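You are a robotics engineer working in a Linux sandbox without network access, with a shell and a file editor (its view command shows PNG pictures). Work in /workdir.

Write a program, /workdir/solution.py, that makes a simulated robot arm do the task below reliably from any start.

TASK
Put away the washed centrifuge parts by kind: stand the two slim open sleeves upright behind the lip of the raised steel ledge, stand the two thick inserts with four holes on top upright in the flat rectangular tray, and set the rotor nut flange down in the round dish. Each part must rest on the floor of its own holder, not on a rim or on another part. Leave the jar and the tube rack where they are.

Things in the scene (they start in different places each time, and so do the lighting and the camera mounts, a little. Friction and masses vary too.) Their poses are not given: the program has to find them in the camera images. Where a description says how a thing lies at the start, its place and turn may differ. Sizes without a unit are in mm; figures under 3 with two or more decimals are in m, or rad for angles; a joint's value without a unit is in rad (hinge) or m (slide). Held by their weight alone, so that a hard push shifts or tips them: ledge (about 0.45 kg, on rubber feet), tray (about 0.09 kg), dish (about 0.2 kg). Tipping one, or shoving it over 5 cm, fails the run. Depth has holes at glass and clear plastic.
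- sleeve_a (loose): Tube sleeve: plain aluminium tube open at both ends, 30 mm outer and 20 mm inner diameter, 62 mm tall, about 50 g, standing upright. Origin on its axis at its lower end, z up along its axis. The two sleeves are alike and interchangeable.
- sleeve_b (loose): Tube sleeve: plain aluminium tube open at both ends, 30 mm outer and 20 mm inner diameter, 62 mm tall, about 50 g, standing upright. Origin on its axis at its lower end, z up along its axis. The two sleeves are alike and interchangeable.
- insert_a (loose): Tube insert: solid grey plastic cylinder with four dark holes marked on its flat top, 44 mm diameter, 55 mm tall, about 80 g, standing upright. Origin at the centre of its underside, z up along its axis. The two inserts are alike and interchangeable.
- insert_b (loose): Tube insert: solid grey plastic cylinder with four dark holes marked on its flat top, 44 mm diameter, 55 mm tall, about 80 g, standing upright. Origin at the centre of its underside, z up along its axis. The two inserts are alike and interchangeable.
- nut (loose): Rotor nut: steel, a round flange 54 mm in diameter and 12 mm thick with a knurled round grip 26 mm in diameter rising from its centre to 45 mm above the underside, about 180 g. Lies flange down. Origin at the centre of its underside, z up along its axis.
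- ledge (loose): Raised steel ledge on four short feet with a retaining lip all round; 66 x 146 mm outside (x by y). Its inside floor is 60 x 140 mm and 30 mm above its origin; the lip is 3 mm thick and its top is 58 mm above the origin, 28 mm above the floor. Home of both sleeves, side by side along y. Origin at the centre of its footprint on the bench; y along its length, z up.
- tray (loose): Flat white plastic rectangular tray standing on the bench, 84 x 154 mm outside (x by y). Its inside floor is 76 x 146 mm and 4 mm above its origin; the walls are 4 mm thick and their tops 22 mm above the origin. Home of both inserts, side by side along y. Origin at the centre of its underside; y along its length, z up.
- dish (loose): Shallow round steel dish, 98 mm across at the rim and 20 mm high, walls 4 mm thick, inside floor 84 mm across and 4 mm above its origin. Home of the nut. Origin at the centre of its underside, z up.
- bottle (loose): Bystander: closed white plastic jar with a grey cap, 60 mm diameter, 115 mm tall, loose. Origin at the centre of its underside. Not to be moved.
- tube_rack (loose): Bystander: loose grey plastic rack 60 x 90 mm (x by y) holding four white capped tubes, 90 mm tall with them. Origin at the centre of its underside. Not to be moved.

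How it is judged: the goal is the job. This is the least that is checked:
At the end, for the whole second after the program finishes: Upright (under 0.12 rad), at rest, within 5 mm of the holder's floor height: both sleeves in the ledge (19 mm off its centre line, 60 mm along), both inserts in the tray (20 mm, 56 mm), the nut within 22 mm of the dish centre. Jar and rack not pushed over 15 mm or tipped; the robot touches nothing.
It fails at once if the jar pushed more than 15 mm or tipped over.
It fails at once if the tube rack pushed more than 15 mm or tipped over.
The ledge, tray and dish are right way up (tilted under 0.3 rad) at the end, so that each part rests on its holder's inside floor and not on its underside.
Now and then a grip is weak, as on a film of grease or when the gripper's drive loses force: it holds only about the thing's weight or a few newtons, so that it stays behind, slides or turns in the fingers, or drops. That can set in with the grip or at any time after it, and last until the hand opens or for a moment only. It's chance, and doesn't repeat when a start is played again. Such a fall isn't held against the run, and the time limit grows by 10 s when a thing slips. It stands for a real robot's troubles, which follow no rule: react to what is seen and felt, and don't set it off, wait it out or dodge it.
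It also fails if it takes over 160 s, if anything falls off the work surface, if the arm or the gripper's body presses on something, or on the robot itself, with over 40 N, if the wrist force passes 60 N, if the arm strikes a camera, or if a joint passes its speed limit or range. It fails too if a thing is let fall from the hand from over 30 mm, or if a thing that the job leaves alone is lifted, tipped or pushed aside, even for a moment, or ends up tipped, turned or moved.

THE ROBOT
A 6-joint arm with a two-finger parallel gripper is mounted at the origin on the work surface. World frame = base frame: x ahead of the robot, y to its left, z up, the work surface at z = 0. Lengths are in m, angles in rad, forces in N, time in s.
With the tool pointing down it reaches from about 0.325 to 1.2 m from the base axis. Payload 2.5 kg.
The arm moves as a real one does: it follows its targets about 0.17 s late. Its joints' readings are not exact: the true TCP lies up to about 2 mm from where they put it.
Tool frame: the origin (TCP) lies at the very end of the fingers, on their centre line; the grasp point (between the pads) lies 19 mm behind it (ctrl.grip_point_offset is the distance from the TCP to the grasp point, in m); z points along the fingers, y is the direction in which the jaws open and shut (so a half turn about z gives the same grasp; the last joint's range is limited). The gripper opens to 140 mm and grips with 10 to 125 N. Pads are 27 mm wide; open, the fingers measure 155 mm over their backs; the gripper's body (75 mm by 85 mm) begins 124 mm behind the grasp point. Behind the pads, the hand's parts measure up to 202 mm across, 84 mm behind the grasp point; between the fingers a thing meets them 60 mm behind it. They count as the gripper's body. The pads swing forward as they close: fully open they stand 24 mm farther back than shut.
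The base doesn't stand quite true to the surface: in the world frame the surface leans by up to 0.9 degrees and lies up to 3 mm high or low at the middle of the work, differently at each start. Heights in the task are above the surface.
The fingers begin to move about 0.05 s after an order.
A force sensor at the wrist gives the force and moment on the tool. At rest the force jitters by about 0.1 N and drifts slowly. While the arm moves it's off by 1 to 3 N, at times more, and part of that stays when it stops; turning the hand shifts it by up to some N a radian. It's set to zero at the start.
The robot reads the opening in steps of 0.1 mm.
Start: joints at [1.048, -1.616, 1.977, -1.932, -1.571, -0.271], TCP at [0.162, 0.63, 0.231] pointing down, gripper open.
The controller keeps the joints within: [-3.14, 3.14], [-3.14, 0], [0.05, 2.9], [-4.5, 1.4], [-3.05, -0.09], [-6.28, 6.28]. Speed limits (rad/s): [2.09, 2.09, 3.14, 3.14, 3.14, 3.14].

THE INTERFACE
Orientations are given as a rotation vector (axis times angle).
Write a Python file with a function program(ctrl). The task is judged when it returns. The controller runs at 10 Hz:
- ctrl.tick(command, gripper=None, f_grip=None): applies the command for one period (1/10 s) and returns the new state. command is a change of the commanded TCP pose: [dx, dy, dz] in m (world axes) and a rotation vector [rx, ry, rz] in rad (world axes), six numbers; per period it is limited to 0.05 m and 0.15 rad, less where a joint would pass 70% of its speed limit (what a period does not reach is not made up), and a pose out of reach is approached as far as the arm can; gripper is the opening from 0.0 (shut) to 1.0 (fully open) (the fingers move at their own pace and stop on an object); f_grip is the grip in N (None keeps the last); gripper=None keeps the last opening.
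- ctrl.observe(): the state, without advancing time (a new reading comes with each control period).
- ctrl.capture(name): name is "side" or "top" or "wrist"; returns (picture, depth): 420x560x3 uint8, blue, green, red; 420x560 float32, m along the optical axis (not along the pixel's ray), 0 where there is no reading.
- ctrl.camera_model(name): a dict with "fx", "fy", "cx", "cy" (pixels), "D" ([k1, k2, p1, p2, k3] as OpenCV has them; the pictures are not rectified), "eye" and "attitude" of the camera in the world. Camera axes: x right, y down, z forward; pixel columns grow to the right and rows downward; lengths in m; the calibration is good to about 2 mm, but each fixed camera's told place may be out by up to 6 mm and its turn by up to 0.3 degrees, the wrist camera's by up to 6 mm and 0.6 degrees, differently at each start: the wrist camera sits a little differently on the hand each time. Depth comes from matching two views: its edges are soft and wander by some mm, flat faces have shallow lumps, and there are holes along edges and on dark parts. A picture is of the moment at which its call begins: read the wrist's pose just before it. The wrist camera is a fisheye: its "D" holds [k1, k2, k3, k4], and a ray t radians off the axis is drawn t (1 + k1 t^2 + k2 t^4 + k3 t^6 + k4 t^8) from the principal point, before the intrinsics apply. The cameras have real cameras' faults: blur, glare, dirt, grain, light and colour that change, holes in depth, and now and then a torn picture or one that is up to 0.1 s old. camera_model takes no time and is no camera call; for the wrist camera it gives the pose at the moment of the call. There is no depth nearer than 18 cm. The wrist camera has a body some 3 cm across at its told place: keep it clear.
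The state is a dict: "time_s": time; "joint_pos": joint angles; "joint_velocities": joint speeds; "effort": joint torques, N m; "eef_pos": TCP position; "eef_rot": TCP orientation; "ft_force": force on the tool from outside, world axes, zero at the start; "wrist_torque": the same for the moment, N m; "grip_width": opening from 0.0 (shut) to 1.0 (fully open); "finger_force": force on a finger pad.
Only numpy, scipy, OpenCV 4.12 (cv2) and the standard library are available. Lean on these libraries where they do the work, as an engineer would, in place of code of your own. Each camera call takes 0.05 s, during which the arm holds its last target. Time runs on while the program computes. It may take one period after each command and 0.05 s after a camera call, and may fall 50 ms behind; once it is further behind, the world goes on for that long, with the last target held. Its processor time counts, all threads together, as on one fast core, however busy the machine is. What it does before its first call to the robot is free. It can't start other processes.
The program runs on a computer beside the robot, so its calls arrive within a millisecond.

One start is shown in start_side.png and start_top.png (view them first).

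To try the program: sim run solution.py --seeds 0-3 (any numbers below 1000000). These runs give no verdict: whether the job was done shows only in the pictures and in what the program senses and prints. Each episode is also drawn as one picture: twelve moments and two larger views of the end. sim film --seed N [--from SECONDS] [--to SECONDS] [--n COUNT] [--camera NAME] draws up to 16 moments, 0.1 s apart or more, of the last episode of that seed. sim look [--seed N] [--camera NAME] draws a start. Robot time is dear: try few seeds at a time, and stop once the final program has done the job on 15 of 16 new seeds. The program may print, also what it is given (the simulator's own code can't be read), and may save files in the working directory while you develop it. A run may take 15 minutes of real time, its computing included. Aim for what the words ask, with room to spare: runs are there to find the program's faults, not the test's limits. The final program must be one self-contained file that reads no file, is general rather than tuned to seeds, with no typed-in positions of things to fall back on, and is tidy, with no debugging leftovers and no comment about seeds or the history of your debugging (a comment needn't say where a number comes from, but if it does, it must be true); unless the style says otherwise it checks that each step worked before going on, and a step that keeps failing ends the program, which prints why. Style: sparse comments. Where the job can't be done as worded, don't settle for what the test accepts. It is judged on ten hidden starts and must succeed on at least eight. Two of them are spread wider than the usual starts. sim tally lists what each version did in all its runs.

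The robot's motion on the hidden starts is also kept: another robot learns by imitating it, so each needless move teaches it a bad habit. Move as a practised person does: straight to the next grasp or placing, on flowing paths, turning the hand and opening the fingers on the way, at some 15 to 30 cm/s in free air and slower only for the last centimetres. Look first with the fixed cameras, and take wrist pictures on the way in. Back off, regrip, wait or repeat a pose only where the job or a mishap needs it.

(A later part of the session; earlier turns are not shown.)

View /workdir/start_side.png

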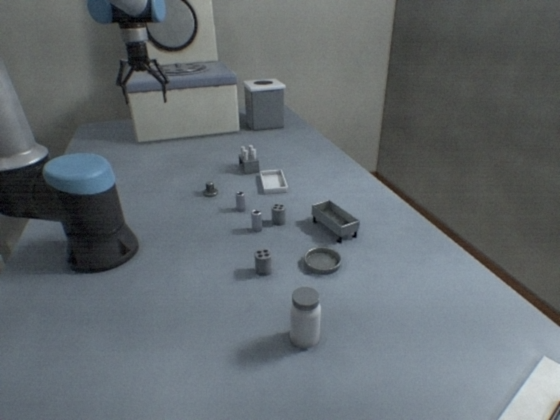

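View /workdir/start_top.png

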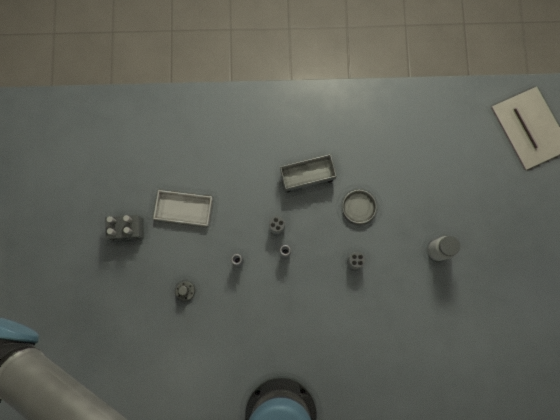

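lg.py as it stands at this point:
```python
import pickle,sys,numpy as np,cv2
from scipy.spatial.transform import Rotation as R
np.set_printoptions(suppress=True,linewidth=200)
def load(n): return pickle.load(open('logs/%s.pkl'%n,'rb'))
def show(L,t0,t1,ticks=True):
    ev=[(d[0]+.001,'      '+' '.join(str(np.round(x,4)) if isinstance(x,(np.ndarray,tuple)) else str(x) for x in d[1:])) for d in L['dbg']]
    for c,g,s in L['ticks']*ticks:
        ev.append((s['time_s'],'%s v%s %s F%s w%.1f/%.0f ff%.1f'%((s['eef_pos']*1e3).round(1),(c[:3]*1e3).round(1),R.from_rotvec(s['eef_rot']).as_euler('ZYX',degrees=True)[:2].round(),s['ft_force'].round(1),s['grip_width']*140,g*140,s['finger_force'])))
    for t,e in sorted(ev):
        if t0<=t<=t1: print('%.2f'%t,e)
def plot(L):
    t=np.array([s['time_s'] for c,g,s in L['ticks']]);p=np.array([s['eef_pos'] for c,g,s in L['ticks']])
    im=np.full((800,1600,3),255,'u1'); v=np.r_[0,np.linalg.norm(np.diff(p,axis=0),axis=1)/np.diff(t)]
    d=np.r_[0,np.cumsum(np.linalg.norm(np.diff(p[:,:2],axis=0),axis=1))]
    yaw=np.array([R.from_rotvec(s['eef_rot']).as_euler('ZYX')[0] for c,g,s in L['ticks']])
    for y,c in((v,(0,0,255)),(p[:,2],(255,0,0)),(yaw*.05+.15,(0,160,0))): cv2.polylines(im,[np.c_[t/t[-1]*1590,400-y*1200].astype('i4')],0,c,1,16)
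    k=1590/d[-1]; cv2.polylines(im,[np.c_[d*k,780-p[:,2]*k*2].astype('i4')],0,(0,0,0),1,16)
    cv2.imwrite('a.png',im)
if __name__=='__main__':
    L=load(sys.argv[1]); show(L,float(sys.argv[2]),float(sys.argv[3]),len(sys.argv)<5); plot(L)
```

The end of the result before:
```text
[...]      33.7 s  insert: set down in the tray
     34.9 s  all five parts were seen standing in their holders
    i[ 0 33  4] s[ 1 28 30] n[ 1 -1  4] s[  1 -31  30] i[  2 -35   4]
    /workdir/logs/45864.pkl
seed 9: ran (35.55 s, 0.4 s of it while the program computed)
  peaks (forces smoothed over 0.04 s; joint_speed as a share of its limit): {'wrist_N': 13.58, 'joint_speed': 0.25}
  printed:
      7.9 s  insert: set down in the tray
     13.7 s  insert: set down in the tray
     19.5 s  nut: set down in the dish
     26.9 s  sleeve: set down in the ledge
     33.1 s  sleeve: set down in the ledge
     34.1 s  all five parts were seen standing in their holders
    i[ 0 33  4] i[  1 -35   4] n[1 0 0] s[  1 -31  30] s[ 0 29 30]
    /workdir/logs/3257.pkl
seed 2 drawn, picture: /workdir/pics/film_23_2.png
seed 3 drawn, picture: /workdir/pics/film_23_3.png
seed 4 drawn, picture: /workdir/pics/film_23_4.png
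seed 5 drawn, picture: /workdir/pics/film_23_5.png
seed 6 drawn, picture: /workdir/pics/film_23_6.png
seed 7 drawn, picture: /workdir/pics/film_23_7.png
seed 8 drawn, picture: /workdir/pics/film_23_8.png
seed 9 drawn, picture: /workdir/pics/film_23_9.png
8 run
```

```bash
cd /workdir; python3 lg.py 23533 24.3 34.5; echo; python3 lg.py 52353 11 15;echo; python3 lg.py 52353 33.3 36
```

```bash
cd /workdir; sim film --seed 2 --from 25 --to 33 --n 16 --camera wrist
```

```text
24.38 [397.4 184.5  58.9] v[  0.   0. -16.] [14. -0.] F[-1.4 -1.1  0.5] w54.0/54 ff0.0
24.52 [396.2 184.2  41.7] v[  0.   0. -10.] [14.  0.] F[-1.1 -1.6  0. ] w54.0/54 ff0.0
24.62 [396.  184.2  33. ] v[ 0.   0.  -2.8] [14.  0.] F[-0.6 -0.8 -0.9] w54.0/54 ff0.0
24.73 [395.7 184.2  27.3] v[0. 0. 0.] [14.  0.] F[-1.1 -1.1 -1.1] w54.0/54 ff0.0
24.82 [395.7 184.1  24.9] v[0. 0. 0.] [14.  0.] F[-1.2 -0.4 -0.2] w54.0/54 ff0.0
24.93 [395.7 184.2  24. ] v[0. 0. 0.] [14.  0.] F[-1.  -0.6 -0.1] w44.1/0 ff0.0
25.02 [396.1 184.2  23.9] v[0. 0. 0.] [14. -0.] F[-1.8 -0.5  5. ] w28.3/0 ff29.2
25.12 [396.2 184.2  23.9] v[0. 0. 0.] [14. -0.] F[-1.9 -0.7  6.9] w28.3/0 ff29.3
25.23 [396.  184.2  23.9] v[0.  0.  2.2] [14. -0.] F[-1.  -0.6 -0.7] w27.7/0 ff34.5
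25.32 [395.6 184.1  25.4] v[0. 0. 8.] [14.  0.] F[-1.5 -1.1 -1.6] w28.7/0 ff3.9
25.43 [395.6 184.   30.8] v[ 0.5 -1.  13.8] [14.  0.] F[-0.9 -0.4 -1.3] w28.7/0 ff3.2
25.43       hold [0.002  0.0311 0.0102]
25.57 [396.3 183.   44.4] v[ 2.1 -4.2 20.7] [14.  0.] F[-1.4 -0.8 -0.9] w28.7/0 ff2.3
25.68 [397.9 180.   58.2] v[ 4.8 -9.7 17.4] [14.  0.] F[-1.1  0.2 -0.2] w28.6/0 ff3.2
25.77 [401.8 173.   74.3] v[  8.  -16.2  14.2] [14.  0.] F[-1.5 -0.2  0.4] w1.8/0 ff0.0
25.78       miss dropped [-0.1524  0.3087  0.0153  0.0003  0.0009]
25.88 [407.7 161.9  88.5] v[ 4.  -8.1  0. ] [14. -0.] F[-0.3 -1.2  0.6] w0.0/0 ff0.0
25.98 [412.5 152.1  95.7] v[ 2.  -4.1  0. ] [14. -0.] F[-0.5 -2.   0.1] w0.0/0 ff0.0
26.07 [415.3 145.6  98.6] v[0.  0.  2.2] [14. -0.] F[-1.2 -1.5  0.6] w9.9/70 ff0.0
26.18 [416.4 142.6 101.1] v[0.  0.  6.2] [14. -0.] F[-1.1 -1.2 -0.8] w34.8/70 ff0.0
26.27 [416.9 141.5 105.4] v[0. 0. 7.] [14.  0.] F[-1.8 -0.9 -0.5] w59.8/70 ff0.0
26.43 [417.3 141.  112.8] v[0.  0.  3.4] [14. -0.] F[-0.9 -0.5  0.1] w70.0/70 ff0.0
26.52 [417.3 140.9 116.1] v[0.  0.  0.5] [14. -0.] F[-0.8 -0.8  0.3] w70.0/70 ff0.0
26.62 [417.3 140.9 118. ] v[0. 0. 0.] [14. -0.] F[-0.9 -0.7  0.3] w70.0/70 ff0.0
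26.73 [417.3 140.8 118.7] v[0. 0. 0.] [14. -0.] F[-1.4 -1.  -0.1] w70.0/70 ff0.0
26.88 [417.2 140.8 119. ] v[0. 0. 0.] [14. -0.] F[-1.1 -0.9 -0.1] w70.0/70 ff0.0
27.02 [417.2 140.8 119.1] v[0. 0. 0.] [14. -0.] F[-1.  -1.  -0.1] w70.0/70 ff0.0
27.18 [417.2 140.8 119.1] v[0. 0. 0.] [14. -0.] F[-1.1 -0.9 -0. ] w70.0/70 ff0.0
27.32 [416.9 140.7 119.3] v[-2.3 -0.8  2.2] [14.  0.] F[-0.9 -0.7 -0.3] w70.0/70 ff0.0
27.43 [415.  140.1 121.1] v[-9.2 -3.1  8. ] [14.  0.] F[-1.2 -0.3 -0.7] w70.0/70 ff0.0
27.52 [408.5 137.8 126.7] v[-17.8  -6.   13.8] [14.  0.] F[-0.1 -0.3 -0.9] w70.0/70 ff0.0
27.68 [392.3 132.1 140.1] v[-21.3  -7.2  16. ] [15.  0.] F[ 0.3 -0.9 -1. ] w70.0/70 ff0.0
27.77 [377.5 126.9 151.9] v[-16.2  -5.5  15.9] [16.  0.] F[-0.5 -1.1 -1. ] w70.0/70 ff0.0
27.88 [362.4 121.7 166. ] v[-7.6 -2.6 13.5] [17.  0.] F[-2.5 -1.7 -0.4] w70.0/70 ff0.0
28.02 [348.3 117.1 183.3] v[-1.8 -0.6  7.7] [18. -0.] F[-1.4 -1.3  0.3] w70.0/70 ff0.0
28.12 [344.1 115.9 190.8] v[0.  0.  2.1] [18. -0.] F[-1.7 -1.   0.6] w70.0/70 ff0.0
28.23 [342.3 115.4 195.4] v[0. 0. 0.] [19. -0.] F[-0.3 -1.2  0.9] w70.0/70 ff0.0
28.32 [341.6 115.2 197.3] v[0. 0. 0.] [19. -0.] F[-1.2 -1.2  0.5] w70.0/70 ff0.0
28.48 [341.2 115.2 198.2] v[0. 0. 0.] [19. -0.] F[-0.6 -0.7  0. ] w70.0/70 ff0.0
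28.48       found [0.402  0.1714 0.    ] [0. 0. 1.]
28.48       grasp sleeve [0.402  0.1714 0.    ] [0.2275 0.     0.024  0.     0.054 ]
28.62 [341.3 115.3 198.4] v[1.8 1.6 0. ] [19. -0.] F[-0.8 -0.9 -0.3] w70.0/70 ff0.0
28.73 [342.8 116.7 198.4] v[7.1 6.6 0. ] [18. -0.] F[-0.6 -1.1  0.1] w70.0/70 ff0.0
28.88 [349.2 122.5 198.1] v[14.  13.1 -5. ] [18. -0.] F[-1.7 -0.9  0.2] w70.0/70 ff0.0
28.98 [358.8 130.8 195.2] v[ 17.1  15.9 -10. ] [17. -0.] F[-0.7 -0.7  0.7] w60.1/54 ff0.0
29.07 [372.4 142.8 188.3] v[ 13.3  12.4 -15. ] [16. -0.] F[ 0.4 -1.8  0.4] w54.0/54 ff0.0
29.18 [385.6 155.  176.7] v[  6.4   6.  -16. ] [15. -0.] F[ 0.  -0.3  0.9] w54.0/54 ff0.0
29.32 [397.1 166.6 157.8] v[  1.3   1.9 -16. ] [14.  0.] F[ 0.3 -0.5 -0.4] w54.0/54 ff0.0
29.43 [400.4 170.1 144.8] v[ -0.1   0.1 -16. ] [13. -0.] F[ 0.4 -0.8 -0.1] w54.0/54 ff0.0
29.57 [401.8 172.2 125.6] v[ -0.3   0.3 -16. ] [13.  0.] F[-0.4 -1.   0.5] w54.0/54 ff0.0
29.68 [402.1 172.7 112.7] v[ -0.1   0.1 -16. ] [13. -0.] F[-1.8 -0.7  1. ] w54.0/54 ff0.0
29.82 [401.9 173.   93.6] v[ -0.1   0.  -16. ] [13.  0.] F[-1.2 -0.5 -0.8] w54.0/54 ff0.0
29.93 [402.  173.1  80.7] v[ -0.   0. -16.] [13. -0.] F[-1.7 -2.6 -0.6] w54.0/54 ff0.0
30.07 [401.7 173.1  61.6] v[ -0.3   0.1 -16. ] [13.  0.] F[-0.7 -1.7 -0.4] w54.0/54 ff0.0
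30.18 [401.7 173.2  48.9] v[ -0.1   0.  -12.6] [13. -0.] F[-1.4 -0.2  0. ] w54.0/54 ff0.0
30.27 [401.4 173.2  36.8] v[-0.   0.  -4.4] [13.  0.] F[-1.2 -1.1 -0.4] w54.0/54 ff0.0
30.38 [401.  173.2  28.8] v[-0.  0. -0.] [13.  0.] F[-0.8 -1.5 -1. ] w54.0/54 ff0.0
30.48 [400.9 173.2  25.3] v[0. 0. 0.] [13.  0.] F[-1.3 -1.1 -0.2] w54.0/54 ff0.0
30.57 [401.  173.2  24. ] v[0. 0. 0.] [13.  0.] F[-0.9 -1.  -0.3] w44.1/0 ff0.0
30.68 [401.3 173.3  23.8] v[0. 0. 0.] [13. -0.] F[-2.5 -0.6  6. ] w27.8/0 ff29.6
30.77 [401.5 173.3  23.8] v[0. 0. 0.] [13. -0.] F[-2.1 -0.8  7.8] w27.8/0 ff29.7
30.88 [401.3 173.3  23.8] v[0.  0.  2.2] [13. -0.] F[-0.9 -0.8 -0.2] w27.8/0 ff29.3
30.98 [400.9 173.2  25.3] v[0. 0. 8.] [13.  0.] F[-1.2 -1.1 -0.8] w28.7/0 ff2.2
31.07 [400.9 173.1  30.7] v[ 0.5 -1.  13.8] [13.  0.] F[-1.  -0.6 -1.8] w28.8/0 ff1.5
31.08       hold [ 0.0011  0.0313 -0.0072]
31.23 [401.6 172.1  44.3] v[ 2.  -4.2 20.8] [13.  0.] F[-0.7 -1.2 -1.2] w28.8/0 ff1.1
31.32 [403.1 169.1  58.1] v[ 4.7 -9.8 17.4] [13.  0.] F[-0.7 -1.7 -0.1] w28.7/0 ff1.4
31.43 [406.9 162.   74.3] v[  7.8 -16.4  14.3] [13.  0.] F[-1.3 -1.1  1.3] w2.5/0 ff0.0
31.43       miss dropped [-0.1417  0.2986  0.0151  0.0003  0.0009]
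31.52 [412.6 150.8  88.5] v[ 3.9 -8.2  0. ] [13. -0.] F[-1.  -0.7  1.5] w0.0/0 ff0.0
31.62 [417.2 140.9  95.7] v[ 1.9 -4.1  0. ] [13. -0.] F[-0.5 -2.2  0.8] w0.0/0 ff0.0
31.73 [419.9 134.4  98.6] v[0.  0.  2.2] [13. -0.] F[-0.8 -1.3  0.5] w9.9/70 ff0.0
31.82 [421.1 131.4 101.1] v[0.  0.  6.2] [13. -0.] F[-0.5 -1.1 -0.4] w34.8/70 ff0.0
31.93 [421.5 130.3 105.5] v[0.  0.  6.9] [13.  0.] F[-0.9 -0.5 -0.4] w59.8/70 ff0.0
32.08 [421.9 129.7 112.8] v[0.  0.  3.4] [13. -0.] F[-0.8 -0.8 -0.2] w70.0/70 ff0.0
32.17 [421.9 129.7 116.1] v[0.  0.  0.4] [13. -0.] F[-1.  -0.3 -0. ] w70.0/70 ff0.0
32.27 [421.9 129.6 117.9] v[0. 0. 0.] [13. -0.] F[-0.9 -0.6  0.2] w70.0/70 ff0.0
32.38 [421.9 129.6 118.7] v[0. 0. 0.] [13. -0.] F[-1.  -0.4  0.1] w70.0/70 ff0.0
32.52 [421.8 129.6 119. ] v[0. 0. 0.] [13. -0.] F[-1.1 -0.6  0.1] w70.0/70 ff0.0
32.67 [421.5 129.5 119.2] v[-2.3 -0.7  2.2] [13.  0.] F[-0.9 -0.6 -0.3] w70.0/70 ff0.0
32.77 [419.5 128.9 121. ] v[-9.2 -2.8  8. ] [13.  0.] F[-0.  -0.6 -0.3] w70.0/70 ff0.0
32.88 [413.  126.8 126.6] v[-18.   -5.5  13.8] [13.  0.] F[-1.1 -0.2 -1.3] w70.0/70 ff0.0
33.02 [396.6 121.6 140. ] v[-21.7  -6.7  16. ] [14.  0.] F[-0.3 -0.3 -0.7] w70.0/70 ff0.0
33.12 [381.5 116.7 151.9] v[-16.7  -5.1  15.9] [15.  0.] F[-1.2 -0.9 -1.4] w70.0/70 ff0.0
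33.23 [366.  111.9 166. ] v[-7.9 -2.4 13.5] [16.  0.] F[-1.1 -1.8 -1.3] w70.0/70 ff0.0
33.38 [351.6 107.6 183.2] v[-1.9 -0.6  7.8] [17. -0.] F[-1.7 -0.8  0.2] w70.0/70 ff0.0
33.48 [347.3 106.5 190.8] v[0.  0.  2.1] [17. -0.] F[-1.  -0.9  1.2] w70.0/70 ff0.0
33.58 [345.4 106.  195.3] v[0. 0. 0.] [17. -0.] F[-1.4 -0.7  0.4] w70.0/70 ff0.0
33.67 [344.6 105.8 197.3] v[0. 0. 0.] [17. -0.] F[-1.2 -0.8  0.2] w70.0/70 ff0.0
33.83 [344.3 105.8 198.2] v[0. 0. 0.] [17. -0.] F[-1.  -0.6  0.1] w70.0/70 ff0.0
33.83       found [0.4052 0.1635 0.    ] [0. 0. 1.]
33.83       grasp sleeve [0.4052 0.1635 0.    ] [0.2447 0.     0.024  0.     0.054 ]
33.98 [344.3 105.9 198.4] v[1.8 1.7 0. ] [17. -0.] F[-0.7 -1.3 -0.1] w70.0/70 ff0.0
34.08 [345.8 107.3 198.4] v[7.  6.6 0. ] [17. -0.] F[-0.9 -1.1  0.6] w70.0/70 ff0.0
34.23 [352.2 113.1 198. ] v[13.8 12.9 -5. ] [17. -0.] F[-1.  -1.1  0.3] w70.0/70 ff0.0
34.33 [361.6 121.4 195.2] v[ 17.   15.9 -10. ] [16. -0.] F[-1.8 -1.6  1.8] w60.1/54 ff0.0
34.42 [375.  133.4 188.2] v[ 13.3  12.4 -15. ] [16. -0.] F[-1.9 -0.3  1.7] w54.0/54 ff0.0

11.09 [ 467.5 -288.9   16.9] v[0. 0. 0.] [12.  0.] F[ 2.1 -0.5 -0.1] w44.1/0 ff0.0
11.19 [ 467.7 -289.2   16.9] v[0. 0. 0.] [12. -0.] F[1.3 0.5 6.3] w29.5/0 ff29.1
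11.29 [ 467.8 -289.3   16.9] v[0. 0. 0.] [12. -0.] F[0.8 0.8 7.9] w29.5/0 ff29.2
11.39 [ 467.7 -289.2   17. ] v[0.  0.  2.2] [12. -0.] F[ 2.  -0.5 -0.3] w29.5/0 ff29.4
11.49 [ 467.4 -288.9   18.4] v[0. 0. 8.] [12.  0.] F[ 1.8 -0.1 -0.7] w31.0/0 ff1.3
11.59 [ 467.5 -288.8   23.8] v[ 1.1  0.1 13.8] [12.  0.] F[ 2.4  0.3 -0.7] w30.4/0 ff0.3
11.59       hold [-0.002   0.0306 -0.0013]
11.74 [ 468.7 -288.9   37.4] v[ 4.7  0.4 20.3] [12.  0.] F[ 1.6 -1.1 -2.3] w28.8/0 ff1.1
11.84 [ 472.1 -288.6   50.9] v[10.8  0.9 17.3] [12.  0.] F[ 1.6 -1.2  0.2] w28.8/0 ff0.8
11.94 [ 480.2 -288.3   66.9] v[18.1  1.4 14.6] [12.  0.] F[ 1.6 -0.3  0.3] w11.8/0 ff0.0
11.94       miss dropped [-0.1889 -0.0153  0.0125 -0.0001  0.0005]
12.04 [ 492.7 -287.6   81.2] v[9.  0.7 0. ] [12. -0.] F[ 2.3 -0.1  1.4] w0.0/0 ff0.0
12.14 [ 503.7 -286.7   88.6] v[4.5 0.4 0. ] [12. -0.] F[2.6 0.1 1.8] w0.0/0 ff0.0
12.24 [ 510.6 -285.9   91.5] v[0.  0.  2.2] [12. -0.] F[ 2.9 -0.4  0.8] w9.9/70 ff0.0
12.34 [ 513.7 -285.4   93.9] v[0.  0.  6.3] [12. -0.] F[ 1.8 -0.2  0.1] w34.8/70 ff0.0
12.44 [ 514.9 -285.2   98.3] v[0.  0.  7.2] [12.  0.] F[ 1.9 -0.4 -0.1] w59.8/70 ff0.0
12.59 [ 515.6 -285.2  105.8] v[0.  0.  3.6] [12. -0.] F[ 1.9 -0.5  0. ] w70.0/70 ff0.0
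12.69 [ 515.7 -285.2  109.3] v[0.  0.  0.5] [12. -0.] F[ 1.9 -0.6  0.1] w70.0/70 ff0.0
12.79 [ 515.8 -285.2  111.3] v[0. 0. 0.] [12. -0.] F[ 1.9 -0.6  0.3] w70.0/70 ff0.0
12.89 [ 515.7 -285.2  112.1] v[0. 0. 0.] [12. -0.] F[ 1.9 -0.5  0. ] w70.0/70 ff0.0
13.04 [ 515.7 -285.2  112.4] v[0. 0. 0.] [12. -0.] F[ 1.8 -0.4 -0. ] w70.0/70 ff0.0
13.04       found [ 0.4621 -0.2912  0.    ] [0. 0. 1.]
13.04       grasp sleeve [ 0.4621 -0.2912  0.    ] [0.2055 0.     0.024  0.     0.054 ]
13.19 [ 515.3 -285.2  112.5] v[-4.  -0.4  0. ] [12. -0.] F[ 2.  -0.3 -0.3] w70.0/70 ff0.0
13.29 [ 512.1 -285.6  112.5] v[-13.9  -1.6   0. ] [12. -0.] F[ 2.6  0.2 -0.4] w70.0/70 ff0.0
13.44 [ 500.3 -287.   112.1] v[-19.6  -2.   -5. ] [12. -0.] F[3.3 0.1 0.8] w60.1/54 ff0.0
13.54 [ 487.8 -288.5  109. ] v[-13.1  -1.3 -10. ] [12. -0.] F[ 1.6 -0.7  1.7] w54.0/54 ff0.0
13.69 [ 471.3 -290.1   99.5] v[ -3.2  -0.6 -15. ] [12. -0.] F[ 1.3 -0.9  0.1] w54.0/54 ff0.0
13.79 [ 466.  -290.9   89.1] v[  0.1  -0.1 -16. ] [12. -0.] F[ 1.2 -1.   0.6] w54.0/54 ff0.0
13.94 [ 462.9 -291.2   71.4] v[ -0.2  -0.5 -16. ] [12.  0.] F[ 2.2 -0.6  0.4] w54.0/54 ff0.0
14.04 [ 462.5 -291.7   58.7] v[ -0.1  -0.1 -16. ] [12. -0.] F[ 2.  -0.1 -0.6] w54.0/54 ff0.0
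14.19 [ 462.  -291.8   40. ] v[  0.2  -0.  -13.3] [12.  0.] F[1.8 0.7 0.5] w54.0/54 ff0.0
14.29 [ 462.  -291.8   29.3] v[ 0.1 -0.  -4.8] [12.  0.] F[ 2.5 -0.3 -0.9] w54.0/54 ff0.0
14.39 [ 461.9 -291.7   21.8] v[ 0. -0.  0.] [12.  0.] F[ 2.3 -0.8 -0.8] w54.0/54 ff0.0
14.49 [ 461.9 -291.7   18.3] v[0. 0. 0.] [12.  0.] F[ 1.9 -0.5 -0.3] w54.0/54 ff0.0
14.59 [ 461.9 -291.7   17. ] v[0. 0. 0.] [12.  0.] F[ 2.  -0.5 -0.2] w44.1/0 ff0.0
14.69 [ 462.2 -292.    16.8] v[0. 0. 0.] [12. -0.] F[0.9 0.9 6.6] w28.0/0 ff29.6
14.79 [ 462.3 -292.1   16.8] v[0. 0. 0.] [12. -0.] F[0.6 0.7 8.3] w28.0/0 ff29.7
14.89 [ 462.2 -292.    16.9] v[0.  0.  2.2] [12. -0.] F[ 2.  -1.   0.1] w28.0/0 ff29.2
14.99 [ 461.9 -291.7   18.3] v[0. 0. 8.] [12.  0.] F[ 2.2 -0.  -1. ] w28.0/0 ff29.2

33.34 [510.8  43.2  14.3] v[0. 0. 0.] [-0.  0.] F[ 2.2 -0.8 -0.2] w50.0/50 ff0.0
33.44 [510.9  43.2  13.8] v[0. 0. 0.] [-0.  0.] F[ 2. -1.  0.] w40.1/0 ff0.0
33.54 [511.2  43.1  13.9] v[0. 0. 0.] [ 0. -0.] F[ 0.9 -0.7  5.3] w24.3/0 ff29.2
33.64 [511.2  43.1  13.9] v[0. 0. 0.] [ 0. -0.] F[ 0.7 -0.6  6.7] w24.3/0 ff29.3
33.74 [511.1  43.1  14. ] v[0.  0.  2.2] [-0. -0.] F[ 2.6 -0.8  0.1] w24.3/0 ff28.8
33.84 [510.7  43.2  15.5] v[0. 0. 8.] [-0.  0.] F[ 1.8 -1.1 -1.9] w25.0/0 ff14.8
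33.94 [510.6  43.4  20.8] v[ 0.2  1.  13.7] [-0.  0.] F[ 2.  -1.6 -1.6] w25.0/0 ff12.6
33.94       hold [-0.002   0.018   0.0075]
34.09 [511.2  44.3  33.7] v[ 1.   4.6 13.5] [-0.  0.] F[ 1.9 -1.  -1.1] w24.8/0 ff9.5
34.19 [511.9  47.6  43.5] v[ 2.2 10.6  7.7] [-0.  0.] F[ 0.2 -4.  11.5] w20.6/0 ff11.0
34.29 [513.9  55.3  52.2] v[ 3.7 17.7  2.1] [-0. -0.] F[ 2.3 -1.4  1.3] w0.1/0 ff0.0
34.29       miss dropped [-0.0467 -0.2266  0.0305 -0.0002  0.0002]
34.39 [516.4  67.3  57.3] v[1.8 8.8 0. ] [-0. -0.] F[ 1.4 -0.7  0.2] w0.0/0 ff0.0
34.49 [518.5  78.1  59.5] v[0.9 4.4 0. ] [ 0. -0.] F[2.3 0.2 0.5] w0.0/0 ff0.0
34.59 [519.8  85.1  60.5] v[0.  0.  2.2] [ 0. -0.] F[ 2.4  0.1 -0.3] w9.9/70 ff0.0
34.69 [520.2  88.4  62.5] v[0. 0. 8.] [0. 0.] F[ 2.5 -0.6 -0.4] w34.8/70 ff0.0
34.79 [520.4  89.6  68. ] v[ 0.   0.  13.8] [0. 0.] F[ 2.9 -1.4 -0.9] w59.8/70 ff0.0
34.94 [520.7  90.2  81.1] v[ 0.  0. 15.] [0. 0.] F[ 2.3 -1.2 -1.2] w70.0/70 ff0.0
35.04 [520.8  90.2  91.9] v[ 0.   0.  11.1] [0. 0.] F[ 1.7 -0.  -0.2] w70.0/70 ff0.0
35.14 [521.   90.3 102.8] v[0.  0.  5.3] [ 0. -0.] F[ 2.1 -0.2  0.7] w70.0/70 ff0.0
35.29 [521.   90.3 112.8] v[0.  0.  1.2] [ 0. -0.] F[ 2.4 -1.3  0.3] w70.0/70 ff0.0
35.39 [520.9  90.3 115.5] v[0. 0. 0.] [ 0. -0.] F[ 2.1 -0.6  0.4] w70.0/70 ff0.0
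35.49 [520.8  90.3 116.6] v[0. 0. 0.] [ 0. -0.] F[ 2.3 -0.9 -0.1] w70.0/70 ff0.0
35.64 [520.7  90.3 117.1] v[0. 0. 0.] [ 0. -0.] F[ 2.  -0.7  0. ] w70.0/70 ff0.0
35.64       found [0.5099 0.0458 0.    ] [0. 0. 1.]
35.64       grasp nut [0.5099 0.0458 0.    ] [0.    0.    0.017 0.    0.05 ]
35.79 [520.6  89.9 117.2] v[-0.9 -3.9  0. ] [-0. -0.] F[ 2.2 -0.4 -0.1] w70.0/70 ff0.0
35.89 [519.9  86.9 117.2] v[ -3.  -12.5   0. ] [ 0. -0.] F[2.5 0.6 0.1] w70.0/70 ff0.0
```

```text
picture: /workdir/pics/part_0_2.png
```

View /workdir/pics/part_0_2.png

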